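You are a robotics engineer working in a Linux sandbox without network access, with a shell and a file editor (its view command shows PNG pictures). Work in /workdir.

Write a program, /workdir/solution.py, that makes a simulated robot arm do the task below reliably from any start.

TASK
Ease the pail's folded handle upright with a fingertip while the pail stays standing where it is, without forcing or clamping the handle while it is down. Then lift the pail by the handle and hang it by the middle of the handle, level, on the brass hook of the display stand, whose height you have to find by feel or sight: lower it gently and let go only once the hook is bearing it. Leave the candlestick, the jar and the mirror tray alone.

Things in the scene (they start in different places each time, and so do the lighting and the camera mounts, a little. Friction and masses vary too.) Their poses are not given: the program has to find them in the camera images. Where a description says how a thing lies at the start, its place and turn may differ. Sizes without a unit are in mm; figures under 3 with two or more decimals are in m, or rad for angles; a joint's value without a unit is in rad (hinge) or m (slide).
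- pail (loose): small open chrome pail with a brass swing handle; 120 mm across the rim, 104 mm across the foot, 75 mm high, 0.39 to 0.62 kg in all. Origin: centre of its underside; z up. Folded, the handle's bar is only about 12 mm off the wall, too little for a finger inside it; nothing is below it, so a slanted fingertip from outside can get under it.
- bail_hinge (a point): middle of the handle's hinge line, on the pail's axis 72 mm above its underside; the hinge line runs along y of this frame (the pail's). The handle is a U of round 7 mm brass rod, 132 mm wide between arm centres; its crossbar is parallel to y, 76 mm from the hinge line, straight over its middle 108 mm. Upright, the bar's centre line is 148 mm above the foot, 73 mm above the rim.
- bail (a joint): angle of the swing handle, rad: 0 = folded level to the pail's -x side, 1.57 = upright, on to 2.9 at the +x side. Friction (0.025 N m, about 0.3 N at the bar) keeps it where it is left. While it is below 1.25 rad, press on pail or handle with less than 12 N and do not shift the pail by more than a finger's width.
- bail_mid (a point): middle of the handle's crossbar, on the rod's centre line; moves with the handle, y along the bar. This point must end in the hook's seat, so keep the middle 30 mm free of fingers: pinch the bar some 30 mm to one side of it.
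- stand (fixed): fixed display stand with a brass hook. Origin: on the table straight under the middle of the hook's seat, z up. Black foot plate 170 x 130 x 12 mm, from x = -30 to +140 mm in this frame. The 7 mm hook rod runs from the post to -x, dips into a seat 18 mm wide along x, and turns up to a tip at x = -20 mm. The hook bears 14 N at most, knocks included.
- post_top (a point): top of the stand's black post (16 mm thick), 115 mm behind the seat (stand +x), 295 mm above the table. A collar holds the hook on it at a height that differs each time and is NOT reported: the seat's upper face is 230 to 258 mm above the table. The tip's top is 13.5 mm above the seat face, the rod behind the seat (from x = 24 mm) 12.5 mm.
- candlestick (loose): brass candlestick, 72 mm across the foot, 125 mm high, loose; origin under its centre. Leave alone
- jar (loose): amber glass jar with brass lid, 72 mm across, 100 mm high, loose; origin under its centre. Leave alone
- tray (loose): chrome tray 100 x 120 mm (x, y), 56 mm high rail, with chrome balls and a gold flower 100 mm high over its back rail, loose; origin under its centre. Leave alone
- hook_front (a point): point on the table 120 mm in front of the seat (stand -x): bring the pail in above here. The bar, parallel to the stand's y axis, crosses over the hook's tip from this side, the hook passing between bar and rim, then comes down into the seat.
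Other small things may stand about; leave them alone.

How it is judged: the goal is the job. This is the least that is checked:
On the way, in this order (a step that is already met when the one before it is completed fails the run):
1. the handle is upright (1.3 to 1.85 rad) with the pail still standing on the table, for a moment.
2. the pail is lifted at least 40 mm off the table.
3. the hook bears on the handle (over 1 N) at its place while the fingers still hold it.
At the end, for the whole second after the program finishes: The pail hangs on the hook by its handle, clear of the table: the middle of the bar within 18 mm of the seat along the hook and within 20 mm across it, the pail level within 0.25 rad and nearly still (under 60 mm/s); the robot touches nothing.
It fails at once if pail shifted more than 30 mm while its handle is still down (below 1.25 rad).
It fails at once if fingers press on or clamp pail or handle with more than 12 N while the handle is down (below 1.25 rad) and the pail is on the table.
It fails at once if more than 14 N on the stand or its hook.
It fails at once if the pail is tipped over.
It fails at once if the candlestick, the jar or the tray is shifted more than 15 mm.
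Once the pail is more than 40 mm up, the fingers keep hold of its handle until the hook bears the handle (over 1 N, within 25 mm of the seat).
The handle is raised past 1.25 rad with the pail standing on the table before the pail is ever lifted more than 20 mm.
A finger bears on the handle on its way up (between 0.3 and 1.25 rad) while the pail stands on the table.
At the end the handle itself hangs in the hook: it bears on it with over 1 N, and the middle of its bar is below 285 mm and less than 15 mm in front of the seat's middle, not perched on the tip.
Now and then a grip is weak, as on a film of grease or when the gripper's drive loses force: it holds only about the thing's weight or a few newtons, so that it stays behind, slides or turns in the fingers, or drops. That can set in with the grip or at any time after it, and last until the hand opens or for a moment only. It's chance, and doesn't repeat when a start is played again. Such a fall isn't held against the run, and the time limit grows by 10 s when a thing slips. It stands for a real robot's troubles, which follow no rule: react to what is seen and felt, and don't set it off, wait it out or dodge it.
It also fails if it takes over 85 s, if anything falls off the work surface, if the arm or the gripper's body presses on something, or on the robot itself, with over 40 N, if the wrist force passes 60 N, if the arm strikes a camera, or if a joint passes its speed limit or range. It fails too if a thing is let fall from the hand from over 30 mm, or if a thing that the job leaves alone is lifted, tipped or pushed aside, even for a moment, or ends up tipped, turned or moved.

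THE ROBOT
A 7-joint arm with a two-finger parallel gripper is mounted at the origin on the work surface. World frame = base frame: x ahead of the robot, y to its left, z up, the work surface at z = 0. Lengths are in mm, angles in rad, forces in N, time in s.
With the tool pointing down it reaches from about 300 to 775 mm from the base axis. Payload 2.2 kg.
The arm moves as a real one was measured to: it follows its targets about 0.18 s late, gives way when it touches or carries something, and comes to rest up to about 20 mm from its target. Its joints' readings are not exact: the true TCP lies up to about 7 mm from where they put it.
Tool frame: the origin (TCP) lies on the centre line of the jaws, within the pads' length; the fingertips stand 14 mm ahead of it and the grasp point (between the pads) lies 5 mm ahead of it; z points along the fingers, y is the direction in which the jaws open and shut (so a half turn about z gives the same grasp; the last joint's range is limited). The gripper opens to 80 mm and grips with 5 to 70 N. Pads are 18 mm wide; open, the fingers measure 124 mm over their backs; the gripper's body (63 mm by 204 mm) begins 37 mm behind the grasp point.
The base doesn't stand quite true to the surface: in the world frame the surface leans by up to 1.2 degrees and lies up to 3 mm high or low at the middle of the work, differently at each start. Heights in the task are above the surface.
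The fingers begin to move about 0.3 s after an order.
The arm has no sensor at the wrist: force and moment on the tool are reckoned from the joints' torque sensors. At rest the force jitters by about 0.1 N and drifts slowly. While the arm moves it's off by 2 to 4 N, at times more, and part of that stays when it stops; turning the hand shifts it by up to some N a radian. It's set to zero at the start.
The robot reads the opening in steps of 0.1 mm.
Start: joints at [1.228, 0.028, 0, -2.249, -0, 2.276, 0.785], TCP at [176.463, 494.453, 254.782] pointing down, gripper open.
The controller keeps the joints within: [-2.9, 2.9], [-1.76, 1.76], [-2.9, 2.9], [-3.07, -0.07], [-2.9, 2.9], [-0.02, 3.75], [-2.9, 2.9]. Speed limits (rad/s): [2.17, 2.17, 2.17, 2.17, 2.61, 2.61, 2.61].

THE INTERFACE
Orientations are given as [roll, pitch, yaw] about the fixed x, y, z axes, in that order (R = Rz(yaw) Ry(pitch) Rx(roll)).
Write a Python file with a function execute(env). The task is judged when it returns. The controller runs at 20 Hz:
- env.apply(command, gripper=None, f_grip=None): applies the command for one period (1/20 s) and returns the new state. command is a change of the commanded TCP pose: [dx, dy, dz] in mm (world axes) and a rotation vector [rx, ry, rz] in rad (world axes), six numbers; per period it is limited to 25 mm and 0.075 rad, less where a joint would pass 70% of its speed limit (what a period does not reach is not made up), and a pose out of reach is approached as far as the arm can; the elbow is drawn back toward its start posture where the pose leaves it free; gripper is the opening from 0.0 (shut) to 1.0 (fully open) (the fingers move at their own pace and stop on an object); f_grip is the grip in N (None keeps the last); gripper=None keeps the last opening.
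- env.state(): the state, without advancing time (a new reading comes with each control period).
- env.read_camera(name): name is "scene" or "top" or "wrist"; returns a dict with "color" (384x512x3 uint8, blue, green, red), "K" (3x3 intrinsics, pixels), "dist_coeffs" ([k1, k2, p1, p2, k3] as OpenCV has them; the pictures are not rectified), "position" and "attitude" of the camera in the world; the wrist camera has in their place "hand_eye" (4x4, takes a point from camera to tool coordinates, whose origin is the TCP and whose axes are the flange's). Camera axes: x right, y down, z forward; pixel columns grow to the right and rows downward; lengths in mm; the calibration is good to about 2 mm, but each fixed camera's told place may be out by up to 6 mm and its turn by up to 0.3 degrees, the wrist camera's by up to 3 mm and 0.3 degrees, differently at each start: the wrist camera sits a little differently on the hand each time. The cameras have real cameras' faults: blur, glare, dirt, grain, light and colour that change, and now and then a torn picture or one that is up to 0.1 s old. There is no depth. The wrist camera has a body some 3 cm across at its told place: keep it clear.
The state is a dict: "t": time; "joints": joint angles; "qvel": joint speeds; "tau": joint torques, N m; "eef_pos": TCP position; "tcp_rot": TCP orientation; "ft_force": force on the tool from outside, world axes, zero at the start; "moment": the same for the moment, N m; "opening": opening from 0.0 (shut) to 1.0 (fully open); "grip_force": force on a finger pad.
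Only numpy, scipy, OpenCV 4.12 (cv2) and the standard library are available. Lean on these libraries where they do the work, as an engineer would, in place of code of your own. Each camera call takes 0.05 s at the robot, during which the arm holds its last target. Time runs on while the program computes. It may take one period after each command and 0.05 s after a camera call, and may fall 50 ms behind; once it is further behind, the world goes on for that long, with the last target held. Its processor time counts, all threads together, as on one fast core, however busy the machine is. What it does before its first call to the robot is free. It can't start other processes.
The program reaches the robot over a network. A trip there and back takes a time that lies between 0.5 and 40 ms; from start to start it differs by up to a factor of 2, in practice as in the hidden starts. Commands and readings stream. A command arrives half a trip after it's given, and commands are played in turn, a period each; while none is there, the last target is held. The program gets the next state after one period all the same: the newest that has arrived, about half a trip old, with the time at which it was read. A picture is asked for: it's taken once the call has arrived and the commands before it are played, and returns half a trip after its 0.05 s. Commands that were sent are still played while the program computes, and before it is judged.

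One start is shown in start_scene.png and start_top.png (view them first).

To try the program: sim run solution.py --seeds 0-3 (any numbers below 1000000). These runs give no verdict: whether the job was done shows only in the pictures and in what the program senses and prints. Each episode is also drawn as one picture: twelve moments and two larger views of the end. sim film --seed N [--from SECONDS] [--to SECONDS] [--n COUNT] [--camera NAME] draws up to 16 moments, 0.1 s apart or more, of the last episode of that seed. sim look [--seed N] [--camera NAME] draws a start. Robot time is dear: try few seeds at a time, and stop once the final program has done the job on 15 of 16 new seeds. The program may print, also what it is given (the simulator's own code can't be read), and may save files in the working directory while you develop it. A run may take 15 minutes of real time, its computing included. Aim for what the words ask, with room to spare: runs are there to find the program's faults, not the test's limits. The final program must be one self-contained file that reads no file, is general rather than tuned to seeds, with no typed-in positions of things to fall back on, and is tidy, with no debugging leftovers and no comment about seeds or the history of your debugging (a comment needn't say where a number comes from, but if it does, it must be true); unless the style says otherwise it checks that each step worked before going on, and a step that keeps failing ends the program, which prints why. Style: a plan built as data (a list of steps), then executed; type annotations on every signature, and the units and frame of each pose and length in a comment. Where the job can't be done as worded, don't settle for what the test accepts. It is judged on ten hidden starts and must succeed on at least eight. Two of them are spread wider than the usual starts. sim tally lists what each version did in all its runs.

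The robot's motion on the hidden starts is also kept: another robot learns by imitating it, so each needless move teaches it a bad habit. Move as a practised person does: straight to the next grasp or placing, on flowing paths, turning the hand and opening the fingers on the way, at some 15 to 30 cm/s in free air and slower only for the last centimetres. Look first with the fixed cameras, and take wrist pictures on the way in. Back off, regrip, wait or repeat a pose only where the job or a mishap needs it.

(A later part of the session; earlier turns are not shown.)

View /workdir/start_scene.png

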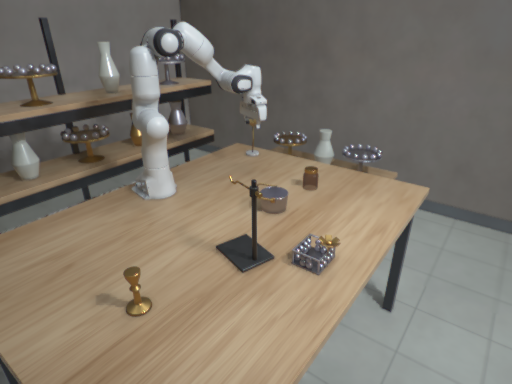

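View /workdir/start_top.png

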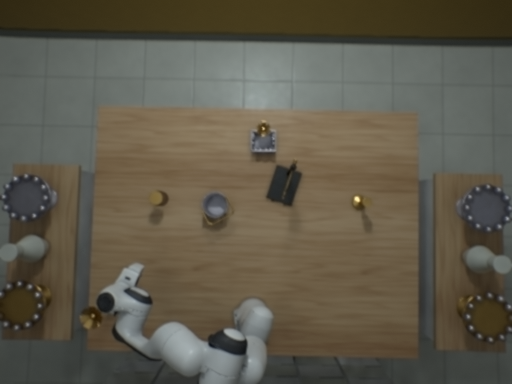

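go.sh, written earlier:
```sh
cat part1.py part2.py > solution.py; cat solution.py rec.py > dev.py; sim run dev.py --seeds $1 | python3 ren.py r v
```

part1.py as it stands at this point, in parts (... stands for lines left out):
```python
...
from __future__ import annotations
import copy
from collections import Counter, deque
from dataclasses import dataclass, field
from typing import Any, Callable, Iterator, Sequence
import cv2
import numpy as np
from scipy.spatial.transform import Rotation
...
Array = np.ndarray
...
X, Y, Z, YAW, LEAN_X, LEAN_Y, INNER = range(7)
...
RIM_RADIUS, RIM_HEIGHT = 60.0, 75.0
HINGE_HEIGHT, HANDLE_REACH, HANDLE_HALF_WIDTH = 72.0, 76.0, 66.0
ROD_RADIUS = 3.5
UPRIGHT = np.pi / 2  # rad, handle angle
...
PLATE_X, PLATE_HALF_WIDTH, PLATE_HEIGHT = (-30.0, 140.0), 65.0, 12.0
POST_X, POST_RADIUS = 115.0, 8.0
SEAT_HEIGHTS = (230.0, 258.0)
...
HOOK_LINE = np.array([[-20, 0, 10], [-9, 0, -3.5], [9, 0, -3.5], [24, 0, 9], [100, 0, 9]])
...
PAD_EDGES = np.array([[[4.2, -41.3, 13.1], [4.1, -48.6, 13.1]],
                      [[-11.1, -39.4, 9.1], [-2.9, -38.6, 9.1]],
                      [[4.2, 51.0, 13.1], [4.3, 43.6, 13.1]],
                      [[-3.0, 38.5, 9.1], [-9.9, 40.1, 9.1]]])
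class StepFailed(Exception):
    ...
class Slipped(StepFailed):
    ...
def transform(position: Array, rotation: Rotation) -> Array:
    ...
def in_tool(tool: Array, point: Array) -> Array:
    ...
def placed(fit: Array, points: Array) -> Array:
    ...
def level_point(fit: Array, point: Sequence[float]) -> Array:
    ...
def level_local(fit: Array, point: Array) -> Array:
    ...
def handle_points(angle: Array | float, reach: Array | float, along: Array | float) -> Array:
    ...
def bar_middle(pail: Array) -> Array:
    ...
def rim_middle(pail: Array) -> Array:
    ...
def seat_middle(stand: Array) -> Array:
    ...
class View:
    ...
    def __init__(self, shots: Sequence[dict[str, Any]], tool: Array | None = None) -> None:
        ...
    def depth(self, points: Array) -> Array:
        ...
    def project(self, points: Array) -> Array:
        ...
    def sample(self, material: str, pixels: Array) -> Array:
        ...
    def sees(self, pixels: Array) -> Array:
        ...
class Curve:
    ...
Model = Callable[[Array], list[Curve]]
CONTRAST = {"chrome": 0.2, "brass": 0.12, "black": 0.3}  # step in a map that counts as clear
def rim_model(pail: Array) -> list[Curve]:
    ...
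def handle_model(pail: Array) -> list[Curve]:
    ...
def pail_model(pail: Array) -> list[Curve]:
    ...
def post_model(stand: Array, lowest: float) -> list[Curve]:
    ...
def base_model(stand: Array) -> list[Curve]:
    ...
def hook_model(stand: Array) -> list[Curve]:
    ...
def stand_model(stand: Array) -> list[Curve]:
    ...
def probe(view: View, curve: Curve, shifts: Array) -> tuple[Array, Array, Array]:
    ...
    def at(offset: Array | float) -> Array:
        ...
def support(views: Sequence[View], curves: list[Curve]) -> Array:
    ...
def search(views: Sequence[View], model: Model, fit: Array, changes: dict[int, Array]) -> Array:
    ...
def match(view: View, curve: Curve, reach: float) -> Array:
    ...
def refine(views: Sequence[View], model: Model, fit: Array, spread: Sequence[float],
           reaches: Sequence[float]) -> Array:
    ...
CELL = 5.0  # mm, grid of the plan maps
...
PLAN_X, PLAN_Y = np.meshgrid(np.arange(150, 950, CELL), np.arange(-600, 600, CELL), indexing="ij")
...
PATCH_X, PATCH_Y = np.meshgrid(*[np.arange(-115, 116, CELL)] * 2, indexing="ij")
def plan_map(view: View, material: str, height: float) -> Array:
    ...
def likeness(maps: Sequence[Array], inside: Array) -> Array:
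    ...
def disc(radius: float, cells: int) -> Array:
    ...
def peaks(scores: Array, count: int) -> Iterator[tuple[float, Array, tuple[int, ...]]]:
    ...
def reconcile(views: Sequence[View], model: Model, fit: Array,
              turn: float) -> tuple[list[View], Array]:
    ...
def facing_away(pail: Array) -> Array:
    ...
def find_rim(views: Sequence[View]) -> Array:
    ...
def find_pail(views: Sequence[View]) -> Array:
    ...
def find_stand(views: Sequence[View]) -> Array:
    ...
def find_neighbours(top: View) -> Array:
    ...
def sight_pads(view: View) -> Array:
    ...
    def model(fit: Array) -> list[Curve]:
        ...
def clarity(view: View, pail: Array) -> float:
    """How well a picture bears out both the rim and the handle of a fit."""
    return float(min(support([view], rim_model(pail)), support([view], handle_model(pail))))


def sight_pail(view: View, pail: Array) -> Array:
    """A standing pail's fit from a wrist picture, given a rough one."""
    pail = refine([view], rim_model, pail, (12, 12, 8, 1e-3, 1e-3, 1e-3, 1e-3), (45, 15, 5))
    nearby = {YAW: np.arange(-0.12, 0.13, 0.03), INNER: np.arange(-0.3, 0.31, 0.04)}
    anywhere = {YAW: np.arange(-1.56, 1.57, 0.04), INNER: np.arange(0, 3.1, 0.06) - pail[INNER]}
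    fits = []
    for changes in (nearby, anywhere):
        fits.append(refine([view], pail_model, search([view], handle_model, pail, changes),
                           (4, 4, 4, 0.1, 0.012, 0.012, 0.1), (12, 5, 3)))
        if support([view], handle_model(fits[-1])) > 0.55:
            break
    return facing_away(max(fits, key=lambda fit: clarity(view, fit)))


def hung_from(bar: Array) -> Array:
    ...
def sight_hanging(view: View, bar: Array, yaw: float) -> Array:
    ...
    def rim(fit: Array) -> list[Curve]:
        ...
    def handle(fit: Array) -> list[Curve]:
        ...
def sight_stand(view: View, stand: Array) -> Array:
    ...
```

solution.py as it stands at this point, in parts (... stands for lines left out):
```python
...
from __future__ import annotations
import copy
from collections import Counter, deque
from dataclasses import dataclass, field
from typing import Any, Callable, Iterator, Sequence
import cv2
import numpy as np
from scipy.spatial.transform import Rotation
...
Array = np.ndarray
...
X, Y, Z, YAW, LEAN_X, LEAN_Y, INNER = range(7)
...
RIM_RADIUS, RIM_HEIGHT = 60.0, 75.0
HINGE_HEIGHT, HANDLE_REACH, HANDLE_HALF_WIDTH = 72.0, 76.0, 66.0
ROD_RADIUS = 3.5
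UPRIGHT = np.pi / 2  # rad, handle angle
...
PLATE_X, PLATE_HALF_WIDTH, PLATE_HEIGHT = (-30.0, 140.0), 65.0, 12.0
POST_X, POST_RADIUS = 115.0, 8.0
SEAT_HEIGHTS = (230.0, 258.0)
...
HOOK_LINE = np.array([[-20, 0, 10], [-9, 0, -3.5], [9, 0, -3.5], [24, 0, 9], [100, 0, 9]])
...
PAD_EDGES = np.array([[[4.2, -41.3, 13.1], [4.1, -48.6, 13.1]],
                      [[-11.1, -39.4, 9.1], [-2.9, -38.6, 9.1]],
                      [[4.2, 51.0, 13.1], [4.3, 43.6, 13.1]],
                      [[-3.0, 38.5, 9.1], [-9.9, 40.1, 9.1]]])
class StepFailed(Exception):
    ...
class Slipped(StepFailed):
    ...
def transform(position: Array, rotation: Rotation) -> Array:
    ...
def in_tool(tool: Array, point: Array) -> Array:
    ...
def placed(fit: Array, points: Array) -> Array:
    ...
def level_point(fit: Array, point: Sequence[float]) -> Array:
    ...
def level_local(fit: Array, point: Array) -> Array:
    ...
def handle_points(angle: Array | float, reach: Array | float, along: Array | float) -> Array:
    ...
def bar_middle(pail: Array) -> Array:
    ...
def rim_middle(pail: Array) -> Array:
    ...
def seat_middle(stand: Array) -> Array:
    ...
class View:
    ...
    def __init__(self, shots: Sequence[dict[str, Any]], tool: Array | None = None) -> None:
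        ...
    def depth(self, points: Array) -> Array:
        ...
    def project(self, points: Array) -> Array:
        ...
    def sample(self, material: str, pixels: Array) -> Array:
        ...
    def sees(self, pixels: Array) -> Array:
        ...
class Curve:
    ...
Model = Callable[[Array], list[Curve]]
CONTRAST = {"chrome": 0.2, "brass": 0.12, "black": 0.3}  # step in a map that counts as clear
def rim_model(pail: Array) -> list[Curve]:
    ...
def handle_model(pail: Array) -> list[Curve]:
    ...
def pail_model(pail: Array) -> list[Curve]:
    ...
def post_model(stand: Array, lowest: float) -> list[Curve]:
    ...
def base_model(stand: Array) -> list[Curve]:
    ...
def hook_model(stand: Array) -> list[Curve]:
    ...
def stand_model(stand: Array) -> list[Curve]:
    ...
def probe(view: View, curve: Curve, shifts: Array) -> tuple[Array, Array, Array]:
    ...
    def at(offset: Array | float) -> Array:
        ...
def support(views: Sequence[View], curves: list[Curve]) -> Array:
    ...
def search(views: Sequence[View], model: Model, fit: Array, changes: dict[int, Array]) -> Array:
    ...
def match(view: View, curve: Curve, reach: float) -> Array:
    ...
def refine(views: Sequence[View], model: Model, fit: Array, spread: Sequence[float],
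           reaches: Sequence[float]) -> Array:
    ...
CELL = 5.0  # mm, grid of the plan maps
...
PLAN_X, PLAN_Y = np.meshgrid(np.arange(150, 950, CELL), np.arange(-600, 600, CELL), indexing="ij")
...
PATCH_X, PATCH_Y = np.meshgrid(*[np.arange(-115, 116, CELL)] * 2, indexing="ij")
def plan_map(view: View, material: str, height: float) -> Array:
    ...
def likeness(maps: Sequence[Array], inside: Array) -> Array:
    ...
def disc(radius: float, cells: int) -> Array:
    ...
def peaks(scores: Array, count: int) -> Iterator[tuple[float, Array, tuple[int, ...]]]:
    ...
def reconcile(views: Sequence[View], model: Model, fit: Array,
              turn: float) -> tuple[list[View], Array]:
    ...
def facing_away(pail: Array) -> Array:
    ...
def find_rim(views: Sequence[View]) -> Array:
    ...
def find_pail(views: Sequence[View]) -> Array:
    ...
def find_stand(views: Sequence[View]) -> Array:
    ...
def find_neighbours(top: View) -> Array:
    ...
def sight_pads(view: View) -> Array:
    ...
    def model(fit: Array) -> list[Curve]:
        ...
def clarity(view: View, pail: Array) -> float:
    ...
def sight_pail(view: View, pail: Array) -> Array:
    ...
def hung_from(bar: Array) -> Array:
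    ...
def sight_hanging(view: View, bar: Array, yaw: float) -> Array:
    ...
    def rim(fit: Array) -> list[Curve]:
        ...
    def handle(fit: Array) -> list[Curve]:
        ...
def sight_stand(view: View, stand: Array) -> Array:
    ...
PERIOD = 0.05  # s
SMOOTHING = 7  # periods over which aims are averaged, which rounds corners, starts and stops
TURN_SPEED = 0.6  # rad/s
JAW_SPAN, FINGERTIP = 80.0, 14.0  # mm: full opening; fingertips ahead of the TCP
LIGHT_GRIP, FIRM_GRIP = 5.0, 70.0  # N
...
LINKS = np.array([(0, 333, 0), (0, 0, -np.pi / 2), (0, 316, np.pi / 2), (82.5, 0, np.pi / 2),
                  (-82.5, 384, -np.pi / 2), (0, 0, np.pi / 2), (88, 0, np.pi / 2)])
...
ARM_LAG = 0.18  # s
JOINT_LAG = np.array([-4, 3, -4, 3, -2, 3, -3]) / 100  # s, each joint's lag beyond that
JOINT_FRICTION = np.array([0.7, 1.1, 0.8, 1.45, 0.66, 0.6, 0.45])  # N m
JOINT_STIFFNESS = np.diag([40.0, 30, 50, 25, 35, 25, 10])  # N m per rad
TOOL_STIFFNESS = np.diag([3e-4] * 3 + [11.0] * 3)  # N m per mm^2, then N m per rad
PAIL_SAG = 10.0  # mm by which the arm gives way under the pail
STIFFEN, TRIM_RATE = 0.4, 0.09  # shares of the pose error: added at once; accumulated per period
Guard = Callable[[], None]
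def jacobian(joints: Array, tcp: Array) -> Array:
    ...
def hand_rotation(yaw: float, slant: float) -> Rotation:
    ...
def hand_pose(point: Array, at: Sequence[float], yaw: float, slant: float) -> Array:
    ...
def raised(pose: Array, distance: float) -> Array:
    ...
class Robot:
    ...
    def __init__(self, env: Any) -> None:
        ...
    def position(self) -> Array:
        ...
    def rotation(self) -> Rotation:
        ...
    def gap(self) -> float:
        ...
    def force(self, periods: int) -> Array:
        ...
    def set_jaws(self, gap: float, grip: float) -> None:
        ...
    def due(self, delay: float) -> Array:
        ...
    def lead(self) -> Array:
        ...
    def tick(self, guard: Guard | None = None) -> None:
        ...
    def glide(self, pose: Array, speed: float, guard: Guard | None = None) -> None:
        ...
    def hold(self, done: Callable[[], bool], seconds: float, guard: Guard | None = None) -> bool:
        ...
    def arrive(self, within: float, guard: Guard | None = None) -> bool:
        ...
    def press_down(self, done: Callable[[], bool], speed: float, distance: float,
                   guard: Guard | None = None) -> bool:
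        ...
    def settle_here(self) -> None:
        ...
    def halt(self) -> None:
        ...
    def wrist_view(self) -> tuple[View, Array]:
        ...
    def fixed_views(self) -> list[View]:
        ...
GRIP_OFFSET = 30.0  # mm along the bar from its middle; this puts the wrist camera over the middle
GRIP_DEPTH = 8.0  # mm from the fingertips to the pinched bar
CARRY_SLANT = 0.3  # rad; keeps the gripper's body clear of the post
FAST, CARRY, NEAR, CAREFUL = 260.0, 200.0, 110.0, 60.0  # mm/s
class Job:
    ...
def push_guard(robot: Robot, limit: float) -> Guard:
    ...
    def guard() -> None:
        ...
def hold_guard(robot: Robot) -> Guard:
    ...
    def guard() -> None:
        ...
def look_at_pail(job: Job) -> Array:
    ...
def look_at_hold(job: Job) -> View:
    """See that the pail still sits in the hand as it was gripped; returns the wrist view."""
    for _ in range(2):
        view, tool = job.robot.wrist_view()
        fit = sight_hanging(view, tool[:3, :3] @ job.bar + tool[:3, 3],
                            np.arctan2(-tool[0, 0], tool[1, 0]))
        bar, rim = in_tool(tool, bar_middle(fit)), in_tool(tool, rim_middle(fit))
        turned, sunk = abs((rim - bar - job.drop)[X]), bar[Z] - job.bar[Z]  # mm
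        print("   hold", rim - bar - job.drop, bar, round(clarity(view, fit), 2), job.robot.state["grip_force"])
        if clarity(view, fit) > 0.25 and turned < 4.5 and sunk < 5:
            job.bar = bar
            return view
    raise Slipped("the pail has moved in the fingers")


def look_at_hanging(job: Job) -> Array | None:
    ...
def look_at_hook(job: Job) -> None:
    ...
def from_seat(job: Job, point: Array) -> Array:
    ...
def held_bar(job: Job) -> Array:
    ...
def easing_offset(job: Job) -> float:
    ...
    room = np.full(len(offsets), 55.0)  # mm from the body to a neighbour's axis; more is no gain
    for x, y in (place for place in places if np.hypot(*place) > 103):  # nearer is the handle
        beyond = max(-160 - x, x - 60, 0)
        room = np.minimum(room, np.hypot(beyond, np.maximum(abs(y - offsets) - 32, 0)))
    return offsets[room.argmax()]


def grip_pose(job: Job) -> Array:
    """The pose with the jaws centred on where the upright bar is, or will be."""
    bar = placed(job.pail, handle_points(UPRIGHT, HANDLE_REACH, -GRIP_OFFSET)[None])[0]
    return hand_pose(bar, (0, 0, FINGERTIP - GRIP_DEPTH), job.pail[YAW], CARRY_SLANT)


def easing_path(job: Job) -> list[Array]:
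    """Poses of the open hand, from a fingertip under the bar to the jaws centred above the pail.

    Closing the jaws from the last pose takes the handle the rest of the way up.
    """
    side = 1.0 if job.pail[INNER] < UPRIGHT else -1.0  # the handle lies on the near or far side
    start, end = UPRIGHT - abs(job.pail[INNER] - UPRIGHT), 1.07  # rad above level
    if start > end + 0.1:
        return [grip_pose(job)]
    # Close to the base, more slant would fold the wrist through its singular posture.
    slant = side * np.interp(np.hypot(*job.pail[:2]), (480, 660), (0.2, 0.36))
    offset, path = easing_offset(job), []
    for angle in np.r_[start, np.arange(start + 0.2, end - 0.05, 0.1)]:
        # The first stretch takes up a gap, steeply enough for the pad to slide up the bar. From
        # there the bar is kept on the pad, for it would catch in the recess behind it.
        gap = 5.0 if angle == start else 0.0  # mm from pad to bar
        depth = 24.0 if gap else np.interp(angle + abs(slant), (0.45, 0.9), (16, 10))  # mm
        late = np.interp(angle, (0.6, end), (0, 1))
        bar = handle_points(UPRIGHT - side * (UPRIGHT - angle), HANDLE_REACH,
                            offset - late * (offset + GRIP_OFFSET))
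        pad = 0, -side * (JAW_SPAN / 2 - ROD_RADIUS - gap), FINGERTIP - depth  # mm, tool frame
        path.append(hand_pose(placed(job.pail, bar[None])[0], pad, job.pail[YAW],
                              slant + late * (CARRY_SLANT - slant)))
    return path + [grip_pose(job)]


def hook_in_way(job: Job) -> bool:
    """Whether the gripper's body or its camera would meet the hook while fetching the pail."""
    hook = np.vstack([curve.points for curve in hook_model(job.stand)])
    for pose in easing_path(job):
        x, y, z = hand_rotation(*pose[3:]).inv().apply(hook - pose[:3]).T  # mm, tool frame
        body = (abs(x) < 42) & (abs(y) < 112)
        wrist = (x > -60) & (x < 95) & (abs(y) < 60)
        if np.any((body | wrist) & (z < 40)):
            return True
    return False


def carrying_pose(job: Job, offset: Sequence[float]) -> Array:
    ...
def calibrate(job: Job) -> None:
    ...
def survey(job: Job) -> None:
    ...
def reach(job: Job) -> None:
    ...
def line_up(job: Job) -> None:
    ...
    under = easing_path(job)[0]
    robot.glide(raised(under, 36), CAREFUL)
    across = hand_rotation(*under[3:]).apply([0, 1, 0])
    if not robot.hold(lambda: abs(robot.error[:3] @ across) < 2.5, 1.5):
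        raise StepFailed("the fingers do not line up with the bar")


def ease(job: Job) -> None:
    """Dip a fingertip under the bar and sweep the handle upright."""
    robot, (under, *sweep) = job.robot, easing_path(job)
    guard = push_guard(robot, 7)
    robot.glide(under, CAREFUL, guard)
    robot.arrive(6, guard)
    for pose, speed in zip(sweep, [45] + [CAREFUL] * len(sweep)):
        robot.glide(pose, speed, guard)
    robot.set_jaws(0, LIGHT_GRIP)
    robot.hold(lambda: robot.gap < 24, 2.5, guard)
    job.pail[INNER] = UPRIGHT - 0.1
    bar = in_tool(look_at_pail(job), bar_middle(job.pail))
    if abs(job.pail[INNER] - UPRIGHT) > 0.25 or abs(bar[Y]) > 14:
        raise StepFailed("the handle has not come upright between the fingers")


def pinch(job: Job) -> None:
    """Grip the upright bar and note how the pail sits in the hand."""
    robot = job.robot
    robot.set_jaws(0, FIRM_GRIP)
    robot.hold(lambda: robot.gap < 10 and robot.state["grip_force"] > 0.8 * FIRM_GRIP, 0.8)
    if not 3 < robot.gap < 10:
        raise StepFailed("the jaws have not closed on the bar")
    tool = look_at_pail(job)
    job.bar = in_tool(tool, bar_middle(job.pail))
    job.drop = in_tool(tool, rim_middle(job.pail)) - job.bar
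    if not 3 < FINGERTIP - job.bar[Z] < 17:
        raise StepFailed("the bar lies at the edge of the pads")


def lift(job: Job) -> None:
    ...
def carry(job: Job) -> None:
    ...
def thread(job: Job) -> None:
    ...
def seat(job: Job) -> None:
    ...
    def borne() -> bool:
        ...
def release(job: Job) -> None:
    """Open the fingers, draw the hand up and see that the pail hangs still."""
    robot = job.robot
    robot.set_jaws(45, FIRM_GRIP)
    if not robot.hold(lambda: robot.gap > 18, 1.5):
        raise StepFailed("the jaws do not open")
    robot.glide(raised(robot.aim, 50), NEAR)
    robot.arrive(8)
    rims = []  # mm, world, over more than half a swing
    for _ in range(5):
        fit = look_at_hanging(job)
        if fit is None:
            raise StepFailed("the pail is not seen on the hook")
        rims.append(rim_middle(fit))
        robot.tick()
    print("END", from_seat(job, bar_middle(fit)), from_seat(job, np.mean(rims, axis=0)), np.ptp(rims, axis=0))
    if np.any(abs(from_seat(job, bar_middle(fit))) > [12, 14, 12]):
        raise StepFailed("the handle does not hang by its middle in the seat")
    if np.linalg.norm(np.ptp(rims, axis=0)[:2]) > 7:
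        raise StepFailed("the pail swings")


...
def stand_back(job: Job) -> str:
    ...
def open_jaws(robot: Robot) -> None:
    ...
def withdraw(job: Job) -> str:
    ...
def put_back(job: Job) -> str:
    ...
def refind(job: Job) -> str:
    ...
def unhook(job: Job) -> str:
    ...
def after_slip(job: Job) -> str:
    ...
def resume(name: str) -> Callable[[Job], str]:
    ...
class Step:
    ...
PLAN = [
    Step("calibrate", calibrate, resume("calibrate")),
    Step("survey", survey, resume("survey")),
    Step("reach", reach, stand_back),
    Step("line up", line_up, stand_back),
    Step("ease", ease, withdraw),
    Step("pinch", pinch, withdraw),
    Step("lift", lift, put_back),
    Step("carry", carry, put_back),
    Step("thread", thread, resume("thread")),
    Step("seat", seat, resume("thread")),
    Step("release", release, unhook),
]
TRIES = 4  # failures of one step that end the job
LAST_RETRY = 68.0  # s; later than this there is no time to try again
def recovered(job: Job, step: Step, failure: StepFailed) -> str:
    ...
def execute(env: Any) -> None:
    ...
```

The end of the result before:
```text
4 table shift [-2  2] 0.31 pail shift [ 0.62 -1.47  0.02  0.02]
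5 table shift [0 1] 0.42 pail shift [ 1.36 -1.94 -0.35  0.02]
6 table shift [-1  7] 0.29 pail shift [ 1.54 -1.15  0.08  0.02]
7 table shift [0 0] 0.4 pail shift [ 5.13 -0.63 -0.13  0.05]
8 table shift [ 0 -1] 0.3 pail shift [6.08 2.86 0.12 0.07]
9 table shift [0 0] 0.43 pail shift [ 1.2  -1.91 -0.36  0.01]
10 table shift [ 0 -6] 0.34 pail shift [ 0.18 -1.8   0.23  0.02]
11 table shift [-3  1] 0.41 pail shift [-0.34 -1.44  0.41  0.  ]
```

```bash
cd /workdir && sim film --seed 8 --camera scene --from 5.3 --to 8.3 --n 16; ls -t pics | head -3
```

```text
picture: /workdir/pics/part_1_8.png
part_1_8.png
chk.png
w8.png
```

View /workdir/pics/part_1_8.png

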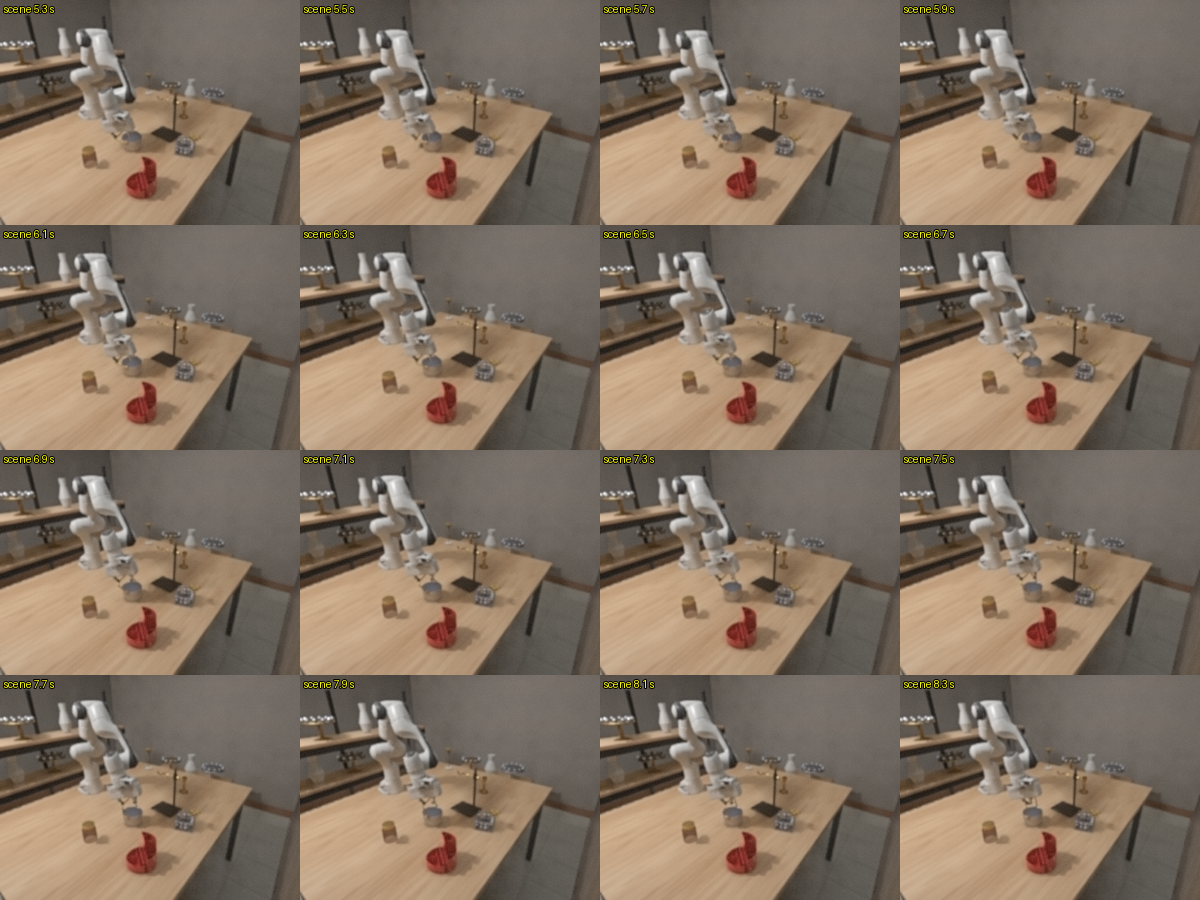

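```bash
cd /workdir && cat > chk5.py <<'E'
import cv2,numpy as np
im=cv2.imread('pics/part_1_8.png').astype(np.float32)
F=[im[k//4*225:k//4*225+225,k%4*300:k%4*300+300] for k in range(16)]
for k,f in enumerate(F):
    b=np.log(f[...,0]+8)-np.log(f[...,2]+8)
    w=np.clip(b[144:158,118:148]-np.median(b[155:160,105:120])-.08,0,.3)
    yy,xx=np.indices(w.shape)
    print('%.1f'%(5.3+.2*k),round(w.sum(),1),round((w*xx).sum()/w.sum(),2),round((w*yy).sum()/w.sum(),2))
cv2.imwrite('pics/chk.png',np.vstack([np.hstack([cv2.resize(f[110:165,100:160],None,fx=6,fy=6,interpolation=cv2.INTER_CUBIC) for f in F[i:i+4]]) for i in (0,4,8)]))
E
python3 chk5.py
```

```text
5.3 0.0 nan nan
5.5 0.0 nan nan
5.7 0.0 nan nan
5.9 0.0 nan nan
6.1 0.0 nan nan
6.3 0.0 nan nan
6.5 0.0 nan nan
6.7 0.0 nan nan
6.9 0.0 nan nan
7.1 0.0 nan nan
7.3 0.0 nan nan
7.5 0.0 nan nan
7.7 0.0 nan nan
7.9 0.0 nan nan
8.1 0.0 nan nan
8.3 0.0 nan nan
/workdir/chk5.py:8: RuntimeWarning: invalid value encountered in scalar divide
  print('%.1f'%(5.3+.2*k),round(w.sum(),1),round((w*xx).sum()/w.sum(),2),round((w*yy).sum()/w.sum(),2))
[ WARN:0@0.117] global loadsave.cpp:1063 imwrite_ Unsupported depth image for selected encoder is fallbacked to CV_8U.
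```

```bash
cd /workdir && sed -i 's/np.median(b\[155:160,105:120\])/np.median(b[155:163,108:120])/; s/w=np.clip(b\[144:158,118:148\]/w=np.clip(b[143:156,118:148]/' chk5.py && python3 -c "
import cv2,numpy as np
im=cv2.imread('pics/part_1_8.png');print(im.shape,im[145,120:145:3],im[158,110])"
```

View /workdir/pics/chk.png

```text
(900, 1200, 3) [[112 142 169]
 [ 96 124 151]
 [ 88 114 140]
 [ 96 120 144]
 [ 95 117 140]
 [ 90 110 132]
 [ 80  99 121]
 [ 76  97 119]
 [ 78 101 124]] [127 158 189]
```

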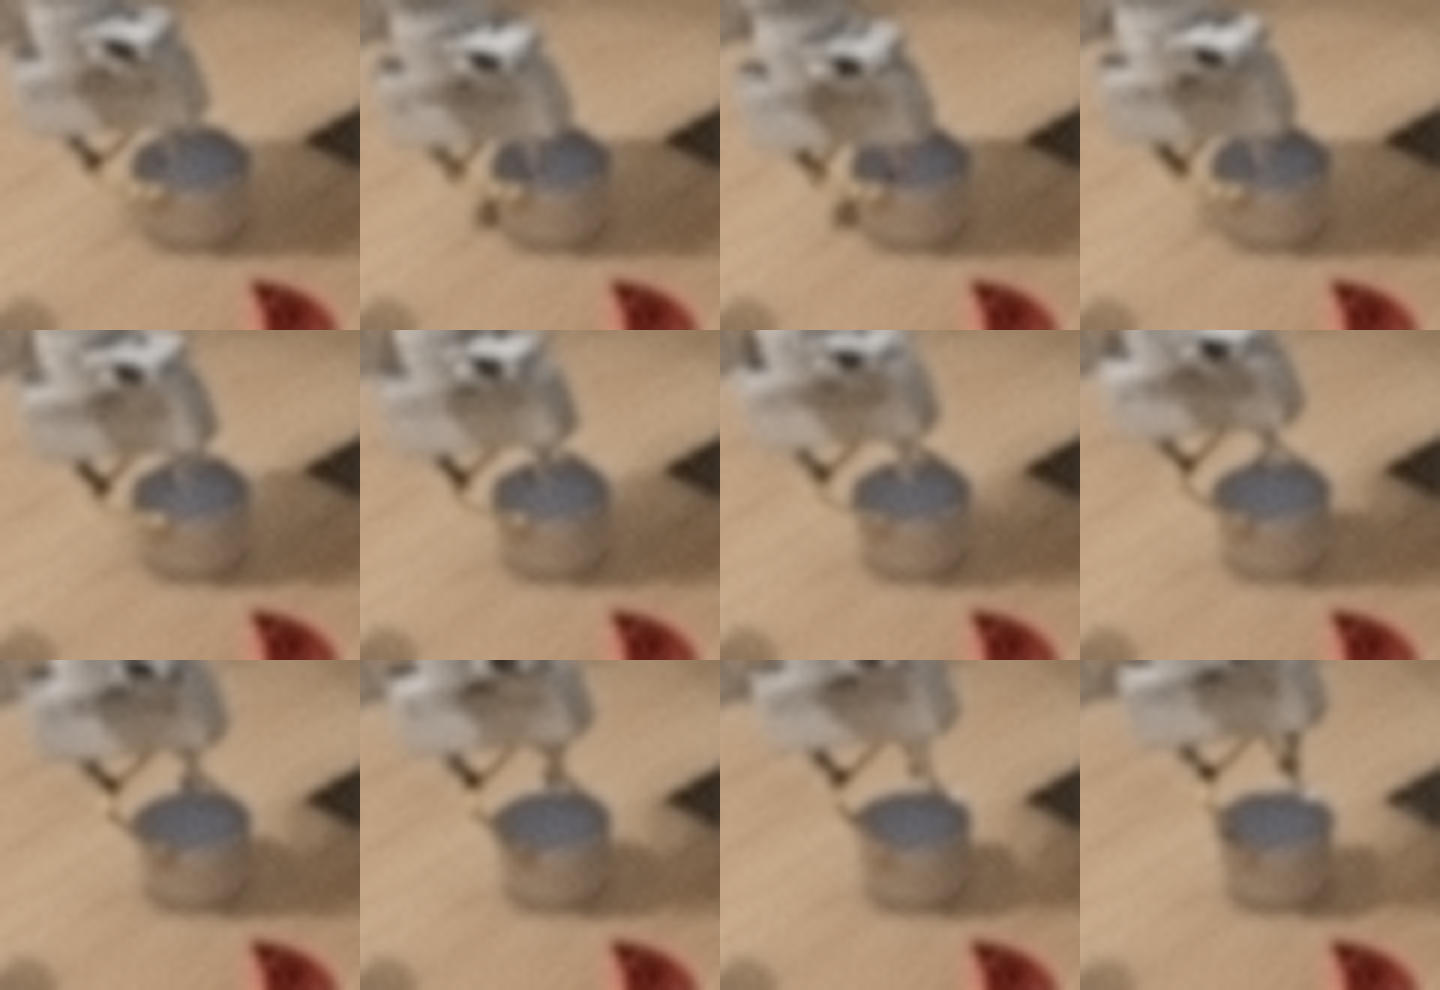

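```bash
cd /workdir && cat > chk5.py <<'E'
import cv2,numpy as np
im=cv2.imread('pics/part_1_8.png').astype(np.float32)
F=[im[k//4*225:k//4*225+225,k%4*300:k%4*300+300] for k in range(16)]
for k,f in enumerate(F):
    b=np.log(f[...,0]+8)-np.log(f[...,2]+8)
    w=np.clip((b+.3)/.25,0,1)
    print('%.1f'%(5.3+.2*k),'right %.2f'%w[136:139,136:147].sum(1).mean(),'bottom %.2f'%w[138:147,132:138].sum(0).mean())
E
python3 chk5.py
```

```text
5.3 right 3.68 bottom 3.44
5.5 right 3.72 bottom 3.41
5.7 right 3.76 bottom 3.35
5.9 right 3.69 bottom 3.34
6.1 right 3.94 bottom 3.52
6.3 right 4.03 bottom 3.47
6.5 right 3.91 bottom 3.50
6.7 right 4.13 bottom 3.65
6.9 right 4.19 bottom 3.59
7.1 right 4.13 bottom 3.62
7.3 right 4.04 bottom 3.44
7.5 right 4.52 bottom 3.58
7.7 right 4.54 bottom 3.72
7.9 right 4.50 bottom 3.72
8.1 right 4.57 bottom 3.69
8.3 right 4.52 bottom 3.75
```

```bash
cd /workdir && python3 - <<'E'
p=open('part1.py').read()
p=p.replace('''    """How well a picture bears out both the rim and the handle of a fit."""
    return float(min(support([view], rim_model(pail)), support([view], handle_model(pail))))
''','''    """How well a picture bears out both the rim and the bar of a fit."""
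    rim, bar, *_ = pail_model(pail)
    return float(min(support([view], [rim]), support([view], [bar])))
''')
p=p.replace('''        if support([view], handle_model(fits[-1])) > 0.55:
            break
    return facing_away(max(fits, key=lambda fit: clarity(view, fit)))
''','''        if clarity(view, fits[-1]) > 0.5:
            break
    return facing_away(max(fits, key=lambda fit: support([view], pail_model(fit))))
''')
open('part1.py','w').write(p)
q=open('part2.py').read()
old=q[q.index('def grip_pose'):q.index('def hook_in_way')]
new='''def grip_pose(job: Job) -> Array:
    """The pose with the jaws centred on where the upright bar is, or will be."""
    bar = placed(job.pail, handle_points(UPRIGHT, HANDLE_REACH, -GRIP_OFFSET)[None])[0]
    return hand_pose(bar, (0, 0, FINGERTIP - GRIP_DEPTH), job.pail[YAW], CARRY_SLANT)


def easing_path(job: Job) -> list[Array]:
    """Poses of the open hand, from a fingertip under the bar to the jaws centred above the pail.

    Closing the jaws from the last pose takes the handle the rest of the way up.
    """
    side = 1.0 if job.pail[INNER] < UPRIGHT else -1.0  # the handle lies on the near or far side
    start, end = UPRIGHT - abs(job.pail[INNER] - UPRIGHT), 1.07  # rad above level
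    if start > end + 0.1:
        return [grip_pose(job)]
    # Close to the base, more slant would fold the wrist through its singular posture.
    slant = side * np.interp(np.hypot(*job.pail[:2]), (480, 660), (0.2, 0.36))
    offset, path = easing_offset(job), []
    for angle in np.r_[start, np.arange(start + 0.2, end - 0.05, 0.1)]:
        # The first stretch takes up a gap, steeply enough for the pad to slide up the bar. From
        # there the bar is kept on the flat of the pad, between its groove and the recess behind.
        gap = 4.0 if angle == start else 0.0  # mm from pad to bar
        depth = 24.0 if gap else np.interp(angle + abs(slant), (0.45, 0.8), (15, 13))  # mm
        late = np.interp(angle, (0.6, end), (0, 1))
        bar = handle_points(UPRIGHT - side * (UPRIGHT - angle), HANDLE_REACH,
                            offset - late * (offset + GRIP_OFFSET))
        pad = 0, -side * (JAW_SPAN / 2 - ROD_RADIUS - gap), FINGERTIP - depth  # mm, tool frame
        path.append(hand_pose(placed(job.pail, bar[None])[0], pad, job.pail[YAW],
                              slant + late * (CARRY_SLANT - slant)))
    return path + [raised(grip_pose(job), -1.5)]


'''
q=q.replace(old,new)
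old=q[q.index('def ease(job'):q.index('def pinch(job')]
new='''def ease(job: Job) -> None:
    """Dip a fingertip under the bar and sweep the handle upright."""
    robot, (under, *sweep) = job.robot, easing_path(job)
    guard = push_guard(robot, 7)
    robot.glide(under, CAREFUL, guard)
    robot.arrive(6, guard)
    for pose, speed in zip(sweep, [45] + [CAREFUL] * len(sweep)):
        robot.glide(pose, speed, guard)
    robot.set_jaws(0, LIGHT_GRIP)
    robot.hold(lambda: robot.gap < 76, 1.0, guard)
    job.pail[INNER] = np.clip(job.pail[INNER], UPRIGHT - 0.45, UPRIGHT + 0.45)
    look_at_pail(job)
    robot.glide(grip_pose(job), 30, guard)
    robot.hold(lambda: robot.gap < 24, 2.5, guard)
    job.pail[INNER] = np.clip(job.pail[INNER], UPRIGHT - 0.1, UPRIGHT + 0.1)
    bar = in_tool(look_at_pail(job), bar_middle(job.pail))
    if abs(job.pail[INNER] - UPRIGHT) > 0.25 or abs(bar[Y]) > 14:
        raise StepFailed("the handle has not come upright between the fingers")


'''
q=q.replace(old,new)
q=q.replace('''        print("   hold", rim - bar - job.drop, bar, round(clarity(view, fit), 2), job.robot.state["grip_force"])\n''','')
q=q.replace('''    print("END", from_seat(job, bar_middle(fit)), from_seat(job, np.mean(rims, axis=0)), np.ptp(rims, axis=0))\n''','')
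q=q.replace("if clarity(view, fit) > 0.25 and turned","if clarity(view, fit) > 0.3 and turned")
open('part2.py','w').write(q)
r=open('rec.py').read()
r+='''
_J=[]
_sv=survey
def _hang(r,v,b,y):
    j=_J[-1];rb=j.robot;tool=transform(rb.position,rb.rotation)
    bar,rim=in_tool(tool,bar_middle(r)),in_tool(tool,rim_middle(r))
    if rb.gap<10:return f'  hold {rim-bar-j.drop} bar {bar} c {clarity(v,r):.2f} gf {rb.state["grip_force"]:.0f}'
    return f'  hung {from_seat(j,bar_middle(r))} rim {from_seat(j,rim_middle(r))} c {clarity(v,r):.2f}'
_wrap('sight_hanging',_hang)
_ji=Job.__init__
def _jinit(s,*a,**k):_ji(s,*a,**k);_J.append(s)
Job.__init__=_jinit
'''
open('rec.py','w').write(r)
E
sh go.sh 7-8; sh go.sh 12-17
```

```text
seed 7: ran (17.65 s, 0.17 s of it while the program computed)
  peaks (forces smoothed over 0.04 s; joint_speed as a share of its limit): {'wrist_N': 4.59, 'joint_speed': 0.33}
  printed:
     0.00 pail0 [589.4 246.8   0.1] yaw -0.65 th 0.08
     0.00 seat0 [ 531.2 -306.2  252. ] yaw 0.19
     2.33 pail [600.1 240.8   9.6] yaw -0.30 th 0.14 c 0.73
     3.00 pail [599.1 241.1  10. ] yaw -0.26 th 0.07 c 0.81
     6.26 pail [602.3 241.7   9.9] yaw -0.25 th 1.10 c 0.76
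     6.78 pail [604.4 241.8   9.7] yaw -0.23 th 1.41 c 0.77
     6.98 pail [604.9 241.6   9.8] yaw -0.19 th 1.53 c 0.67
     7.65   hold [-1.2  -1.83 -0.42] bar [29.81 -1.46  9.45] c 0.62 gf 70
    11.46   hold [-2.14 -2.39 -0.55] bar [29.7  -4.91  3.92] c 0.69 gf 70
    11.46 seat [ 531.9 -303.8  245.5] yaw 0.19 c 0.51
    12.78   hold [-1.53 -2.05 -0.47] bar [30.74  1.93  3.57] c 0.65 gf 70
    12.78 seat [ 528.6 -304.6  246.9] yaw 0.19 c 0.77
    14.28   hold [ 0.11 -0.68 -0.17] bar [30.36  1.14  4.24] c 0.59 gf 70
    14.28 seat [ 528.2 -303.9  248.7] yaw 0.20 c 0.67
    15.60   hung [-0.09 -2.62  1.74] rim [  2.58  -0.8  -71.19] c 0.73
    15.71   hung [ 0.15 -1.7   0.81] rim [ -0.15  -2.52 -72.19] c 0.69
    15.82   hung [ 0.33 -1.16  0.41] rim [ -1.25  -3.42 -72.54] c 0.69
    15.93   hung [ 0.08 -0.43  0.34] rim [  0.05  -2.3  -72.64] c 0.70
    16.05   hung [ 0.12 -0.84  0.49] rim [  3.01  -0.7  -72.46] c 0.72
    The pail hangs on the hook.
seed 8: ran (17.42 s, 0.11 s of it while the program computed)
  peaks (forces smoothed over 0.04 s; joint_speed as a share of its limit): {'wrist_N': 5.28, 'joint_speed': 0.5}
  printed:
     0.00 pail0 [ 549.  -146.6   -0.2] yaw 0.27 th 0.08
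     0.00 seat0 [580.   96.5 240.6] yaw -0.08
     3.77 pail [ 543.6 -149.3    1.2] yaw 0.27 th 0.05 c 0.86
     4.23 pail [ 544.2 -148.3    2.8] yaw 0.27 th 0.04 c 0.85
     7.65 pail [ 551.9 -144.2    2.9] yaw 0.34 th 1.02 c 0.79
     8.22 pail [ 552.6 -143.8    2.7] yaw 0.35 th 1.44 c 0.81
     8.38 pail [ 552.8 -143.5    2.8] yaw 0.34 th 1.57 c 0.77
     9.04   hold [-0.78 -1.35 -0.43] bar [28.28 -0.82 10.18] c 0.74 gf 70
    11.31   hold [-0.51 -0.95 -0.3 ] bar [27.99 -3.85  3.88] c 0.65 gf 70
    11.31 seat [577.4 100.3 242.6] yaw -0.07 c 0.59
    12.57   hold [-1.15 -1.46 -0.47] bar [28.12  1.79  3.97] c 0.69 gf 70
    12.57 seat [573.8 101.6 243.8] yaw -0.08 c 0.82
    14.09   hold [0.27 0.51 0.15] bar [28.2   0.67  4.48] c 0.72 gf 70
    14.09 seat [573.6 102.2 244.4] yaw -0.08 c 0.65
    15.35   hung [ 0.45 -0.9   2.55] rim [  1.12  -1.69 -70.45] c 0.71
    15.47   hung [0.57 1.09 2.22] rim [  1.57  -1.62 -70.73] c 0.72
    15.58   hung [0.53 1.07 2.22] rim [  1.51  -1.58 -70.73] c 0.72
    15.70   hung [0.75 0.25 2.18] rim [  1.55  -1.44 -70.79] c 0.72
    15.82   hung [ 0.8  -1.03  2.04] rim [  1.2   -1.65 -70.95] c 0.73
    The pail hangs on the hook.
seed 7 drawn, picture: /workdir/pics/film_69_7.png
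seed 8 drawn, picture: /workdir/pics/film_69_8.png
2 run
seed 12: ran (17.21 s, 0.08 s of it while the program computed)
  peaks (forces smoothed over 0.04 s; joint_speed as a share of its limit): {'wrist_N': 6.44, 'joint_speed': 0.26}
  printed:
     0.00 pail0 [672.7 242.6  -0.1] yaw -0.45 th 0.16
     0.00 seat0 [ 521.9 -253.6  259.4] yaw -0.24
     2.59 pail [673.  242.1   4.6] yaw -0.20 th 0.27 c 0.81
     3.05 pail [672.2 242.4   4.7] yaw -0.20 th 0.25 c 0.84
     6.07 pail [673.2 241.5   4.5] yaw -0.20 th 1.12 c 0.79
     6.58 pail [673.  241.1   4.5] yaw -0.19 th 1.47 c 0.77
     6.79 pail [672.9 240.9   4.5] yaw -0.21 th 1.58 c 0.74
     7.46   hold [-1.54 -0.42 -0.19] bar [31.48 -0.94  9.8 ] c 0.72 gf 70
    10.97   hold [-1.18 -0.57 -0.22] bar [30.25 -4.05  3.86] c 0.68 gf 70
    10.97 seat [ 519.6 -257.6  259.9] yaw -0.23 c 0.51
    12.23   hold [-1.09 -0.56 -0.21] bar [31.5   1.5   3.99] c 0.70 gf 70
    12.23 seat [ 515.1 -254.9  264.6] yaw -0.23 c 0.79
    13.90   hold [-0.54 -0.36 -0.13] bar [31.9   0.59  4.42] c 0.71 gf 70
    13.90 seat [ 515.2 -254.4  264.4] yaw -0.23 c 0.65
    15.16   hung [-0.38  0.7   2.33] rim [  0.77  -3.48 -70.54] c 0.70
    15.28   hung [-0.26  0.44  1.73] rim [  0.66  -3.5  -71.15] c 0.71
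    15.39   hung [-0.08  0.69  1.58] rim [  0.71  -3.11 -71.32] c 0.71
    15.50   hung [-0.08 -0.13  1.14] rim [  0.77  -3.08 -71.8 ] c 0.71
    15.62   hung [0.08 0.34 1.16] rim [  1.13  -3.18 -71.75] c 0.71
    The pail hangs on the hook.
seed 13: ran (16.32 s, 0.18 s of it while the program computed)
  peaks (forces smoothed over 0.04 s; joint_speed as a share of its limit): {'wrist_N': 6.07, 'joint_speed': 0.29}
  printed:
     0.00 pail0 [559.9 137.   -0.1] yaw -0.29 th 0.22
     0.00 seat0 [ 627.6 -131.   258.2] yaw -0.31
     2.64 pail [563.2 133.6   3.9] yaw -0.25 th 0.24 c 0.85
     3.11 pail [562.7 135.    4.5] yaw -0.25 th 0.21 c 0.88
     6.47 pail [563.1 134.6   4. ] yaw -0.24 th 1.13 c 0.80
     7.04 pail [563.1 134.4   4.1] yaw -0.24 th 1.49 c 0.79
     7.21 pail [563.1 134.3   4. ] yaw -0.25 th 1.57 c 0.76
     7.88   hold [-1.57  0.13  0.  ] bar [30.96 -0.68  9.58] c 0.75 gf 70
     9.99   hold [-1.75  0.47  0.1 ] bar [29.59 -3.15  3.83] c 0.71 gf 70
     9.99 seat [ 629.6 -135.9  259.4] yaw -0.29 c 0.45
    11.35   hold [-1.46  0.34  0.07] bar [30.66  1.78  3.31] c 0.70 gf 70
    11.35 seat [ 626.7 -134.7  261. ] yaw -0.29 c 0.80
    12.97   hold [-0.22 -0.17 -0.05] bar [30.72  1.18  4.02] c 0.73 gf 70
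    12.97 seat [ 626.6 -134.1  261.5] yaw -0.29 c 0.61
    14.23   hung [0.49 0.81 2.07] rim [  0.63  -2.04 -70.88] c 0.73
    14.35   hung [0.64 0.18 1.89] rim [  0.32  -2.2  -71.07] c 0.74
    14.47   hung [ 0.74 -0.1   1.85] rim [  0.08  -1.95 -71.13] c 0.76
    14.57   hung [0.82 0.1  1.65] rim [  0.3   -1.65 -71.33] c 0.76
    14.69   hung [0.83 0.03 1.93] rim [  0.71  -1.62 -71.05] c 0.75
    The pail hangs on the hook.
seed 14: ran (17.43 s, 0.17 s of it while the program computed)
  peaks (forces smoothed over 0.04 s; joint_speed as a share of its limit): {'wrist_N': 5.47, 'joint_speed': 0.45}
  printed:
     0.00 pail0 [466.2 325.6  -0.3] yaw 0.66 th 0.18
     0.00 seat0 [ 564.9 -154.5  248.4] yaw 0.13
     2.59 pail [478.6 318.6  -1. ] yaw 0.72 th 0.25 c 0.82
     3.06 pail [478.7 320.5   0. ] yaw 0.73 th 0.24 c 0.83
     6.33 pail [480.6 321.7  -0.3] yaw 0.75 th 1.10 c 0.76
     6.89 pail [481.  321.7  -0.2] yaw 0.76 th 1.49 c 0.73
     7.06 pail [481.1 321.6  -0.2] yaw 0.74 th 1.57 c 0.68
     7.72   hold [-1.11 -0.26 -0.12] bar [30.07 -1.25 10.93] c 0.69 gf 70
    11.04   hold [-0.79 -0.33 -0.13] bar [28.05 -4.52  4.54] c 0.63 gf 70
    11.04 seat [ 572.7 -163.2  248.6] yaw 0.13 c 0.47
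    12.46   hold [-1.14 -0.32 -0.14] bar [30.15  1.41  4.7 ] c 0.67 gf 70
    12.46 seat [ 569.1 -162.4  251.9] yaw 0.13 c 0.73
    14.07   hold [ 0.02 -0.45 -0.14] bar [30.4   0.73  5.39] c 0.68 gf 70
    14.07 seat [ 568.9 -161.9  252.2] yaw 0.13 c 0.65
    15.34   hung [1.   0.74 0.4 ] rim [  1.05  -3.09 -72.5 ] c 0.68
    15.46   hung [1.11 0.18 0.1 ] rim [  0.7   -3.36 -72.81] c 0.68
    15.57   hung [1.11 0.35 0.43] rim [  0.51  -3.15 -72.49] c 0.67
    15.69   hung [ 1.27  0.29 -0.05] rim [  0.6   -2.99 -72.98] c 0.69
    15.81   hung [ 1.17 -0.06  0.27] rim [  0.92  -2.91 -72.68] c 0.71
    The pail hangs on the hook.
seed 15: ran (18.43 s, 0.07 s of it while the program computed)
  peaks (forces smoothed over 0.04 s; joint_speed as a share of its limit): {'wrist_N': 6.57, 'joint_speed': 0.35}
  printed:
     0.00 pail0 [ 533.9 -223.3   -0.1] yaw -0.68 th 0.27
     0.00 seat0 [528.2 225.9 244.4] yaw -0.09
     3.67 pail [ 532.4 -228.9   -2.7] yaw -0.69 th 0.29 c 0.73
     4.19 pail [ 533.6 -227.    -2.9] yaw -0.69 th 0.27 c 0.71
     7.46 pail [ 535.7 -227.8   -2.6] yaw -0.67 th 1.10 c 0.73
     8.03 pail [ 535.9 -228.    -2.6] yaw -0.67 th 1.48 c 0.75
     8.19 pail [ 535.9 -228.2   -2.7] yaw -0.67 th 1.56 c 0.71
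     8.86   hold [-1.53 -1.59 -0.45] bar [30.01 -1.21  9.08] c 0.73 gf 70
    12.07   hold [-2.07 -1.22 -0.36] bar [32.49 -4.42  2.93] c 0.60 gf 70
    12.07 seat [531.2 217.  249.7] yaw -0.08 c 0.57
    13.44   hold [-2.35 -1.12 -0.33] bar [30.71  1.59  2.94] c 0.70 gf 70
    13.44 seat [529.3 218.1 251.3] yaw -0.09 c 0.82
    15.10   hold [-1.26 -0.64 -0.18] bar [30.94  0.52  3.39] c 0.68 gf 70
    15.10 seat [529.4 218.2 249.8] yaw -0.09 c 0.59
    16.37   hung [1.22 0.61 1.54] rim [  3.51  -1.49 -71.39] c 0.70
    16.48   hung [1.32 0.98 1.64] rim [  2.92  -1.2  -71.31] c 0.69
    16.59   hung [1.35 0.81 1.8 ] rim [  2.59  -0.76 -71.17] c 0.68
    16.71   hung [ 1.38 -0.43  1.49] rim [  2.98  -0.47 -71.49] c 0.69
    16.82   hung [ 1.5  -0.23  1.23] rim [  3.63  -0.72 -71.74] c 0.70
    The pail hangs on the hook.
seed 16: ran (16.82 s, 0.1 s of it while the program computed)
  peaks (forces smoothed over 0.04 s; joint_speed as a share of its limit): {'wrist_N': 5.4, 'joint_speed': 0.29}
  printed:
     0.00 pail0 [489.5 229.7  -0. ] yaw -0.00 th 0.05
     0.00 seat0 [ 566.9 -171.2  247.5] yaw 0.21
     2.25 pail [495.2 228.8   3.9] yaw 0.13 th 0.13 c 0.82
     2.66 pail [493.4 230.2   4.3] yaw 0.13 th 0.11 c 0.80
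     6.22 pail [499.2 232.2   4.6] yaw 0.19 th 1.03 c 0.75
     6.73 pail [499.6 232.2   4.9] yaw 0.19 th 1.39 c 0.76
     6.95 pail [499.4 232.1   4.9] yaw 0.19 th 1.56 c 0.71
     7.62   hold [-1.4  -0.26 -0.09] bar [31.77 -1.28 10.  ] c 0.70 gf 70
    10.57   hold [-0.97 -1.18 -0.38] bar [29.1  -4.35  4.49] c 0.59 gf 70
    10.57 seat [ 574.  -175.2  248.8] yaw 0.22 c 0.44
    11.98   hold [-0.76 -0.56 -0.18] bar [30.65  0.94  4.1 ] c 0.67 gf 70
    11.98 seat [ 567.6 -175.   253.6] yaw 0.22 c 0.82
    13.50   hold [0.22 0.08 0.02] bar [31.03  0.4   5.02] c 0.67 gf 70
    13.50 seat [ 568.  -174.6  254.3] yaw 0.22 c 0.69
    14.77   hung [-0.52 -0.09  4.33] rim [ -0.74  -1.43 -68.66] c 0.68
    14.88   hung [-0.46  1.81  3.48] rim [ -1.16  -2.74 -69.37] c 0.66
    14.99   hung [-0.43  2.43  3.31] rim [ -1.16  -3.22 -69.47] c 0.66
    15.10   hung [-0.38  2.53  2.86] rim [ -0.79  -2.28 -69.98] c 0.64
    15.22   hung [-0.17  1.96  2.72] rim [ -0.21  -1.03 -70.22] c 0.66
    The pail hangs on the hook.
seed 17: ran (19.68 s, 0.09 s of it while the program computed)
  peaks (forces smoothed over 0.04 s; joint_speed as a share of its limit): {'wrist_N': 5.44, 'joint_speed': 0.42}
  printed:
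     0.00 pail0 [ 537.2 -270.4   -0.3] yaw -0.01 th 0.16
     0.00 seat0 [516.8 324.5 252.7] yaw 0.07
     4.11 pail [ 538.7 -277.    -2.3] yaw -0.00 th 0.12 c 0.83
     4.62 pail [ 540.3 -275.7   -0.9] yaw 0.01 th 0.12 c 0.86
     7.94 pail [ 543.  -275.9   -0.5] yaw 0.05 th 1.09 c 0.79
     8.51 pail [ 543.3 -276.    -0.5] yaw 0.06 th 1.48 c 0.77
     8.68 pail [ 543.2 -276.2   -0.4] yaw 0.05 th 1.58 c 0.75
     9.33   hold [-1.69 -0.28 -0.12] bar [30.7  -0.72 10.39] c 0.74 gf 70
    13.20   hold [-1.82  0.06 -0.02] bar [33.09 -4.22  3.52] c 0.64 gf 70
    13.20 seat [524.  313.  257.8] yaw 0.09 c 0.56
    14.62   hold [-2.06 -0.03 -0.05] bar [31.1   2.03  4.14] c 0.71 gf 70
    14.62 seat [522.6 313.7 260. ] yaw 0.07 c 0.80
    16.33   hold [-0.95 -0.06 -0.03] bar [31.49  0.86  4.76] c 0.71 gf 70
    16.33 seat [522.6 313.6 258.2] yaw 0.07 c 0.63
    17.60   hung [ 1.77  0.47 -0.34] rim [  2.74  -1.19 -73.31] c 0.72
    17.72   hung [ 1.85  0.58 -0.17] rim [  3.28  -0.46 -73.15] c 0.72
    17.83   hung [ 1.96  0.45 -0.  ] rim [  3.32   0.1  -72.99] c 0.72
    17.94   hung [ 2.02  0.13 -0.49] rim [  3.1   -0.02 -73.48] c 0.72
    18.06   hung [ 2.   -0.03 -0.41] rim [  2.78  -0.75 -73.4 ] c 0.72
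    The pail hangs on the hook.
seed 12 drawn, picture: /workdir/pics/film_75_12.png
seed 13 drawn, picture: /workdir/pics/film_75_13.png
seed 14 drawn, picture: /workdir/pics/film_75_14.png
seed 15 drawn, picture: /workdir/pics/film_75_15.png
seed 16 drawn, picture: /workdir/pics/film_75_16.png
seed 17 drawn, picture: /workdir/pics/film_75_17.png
6 run
```

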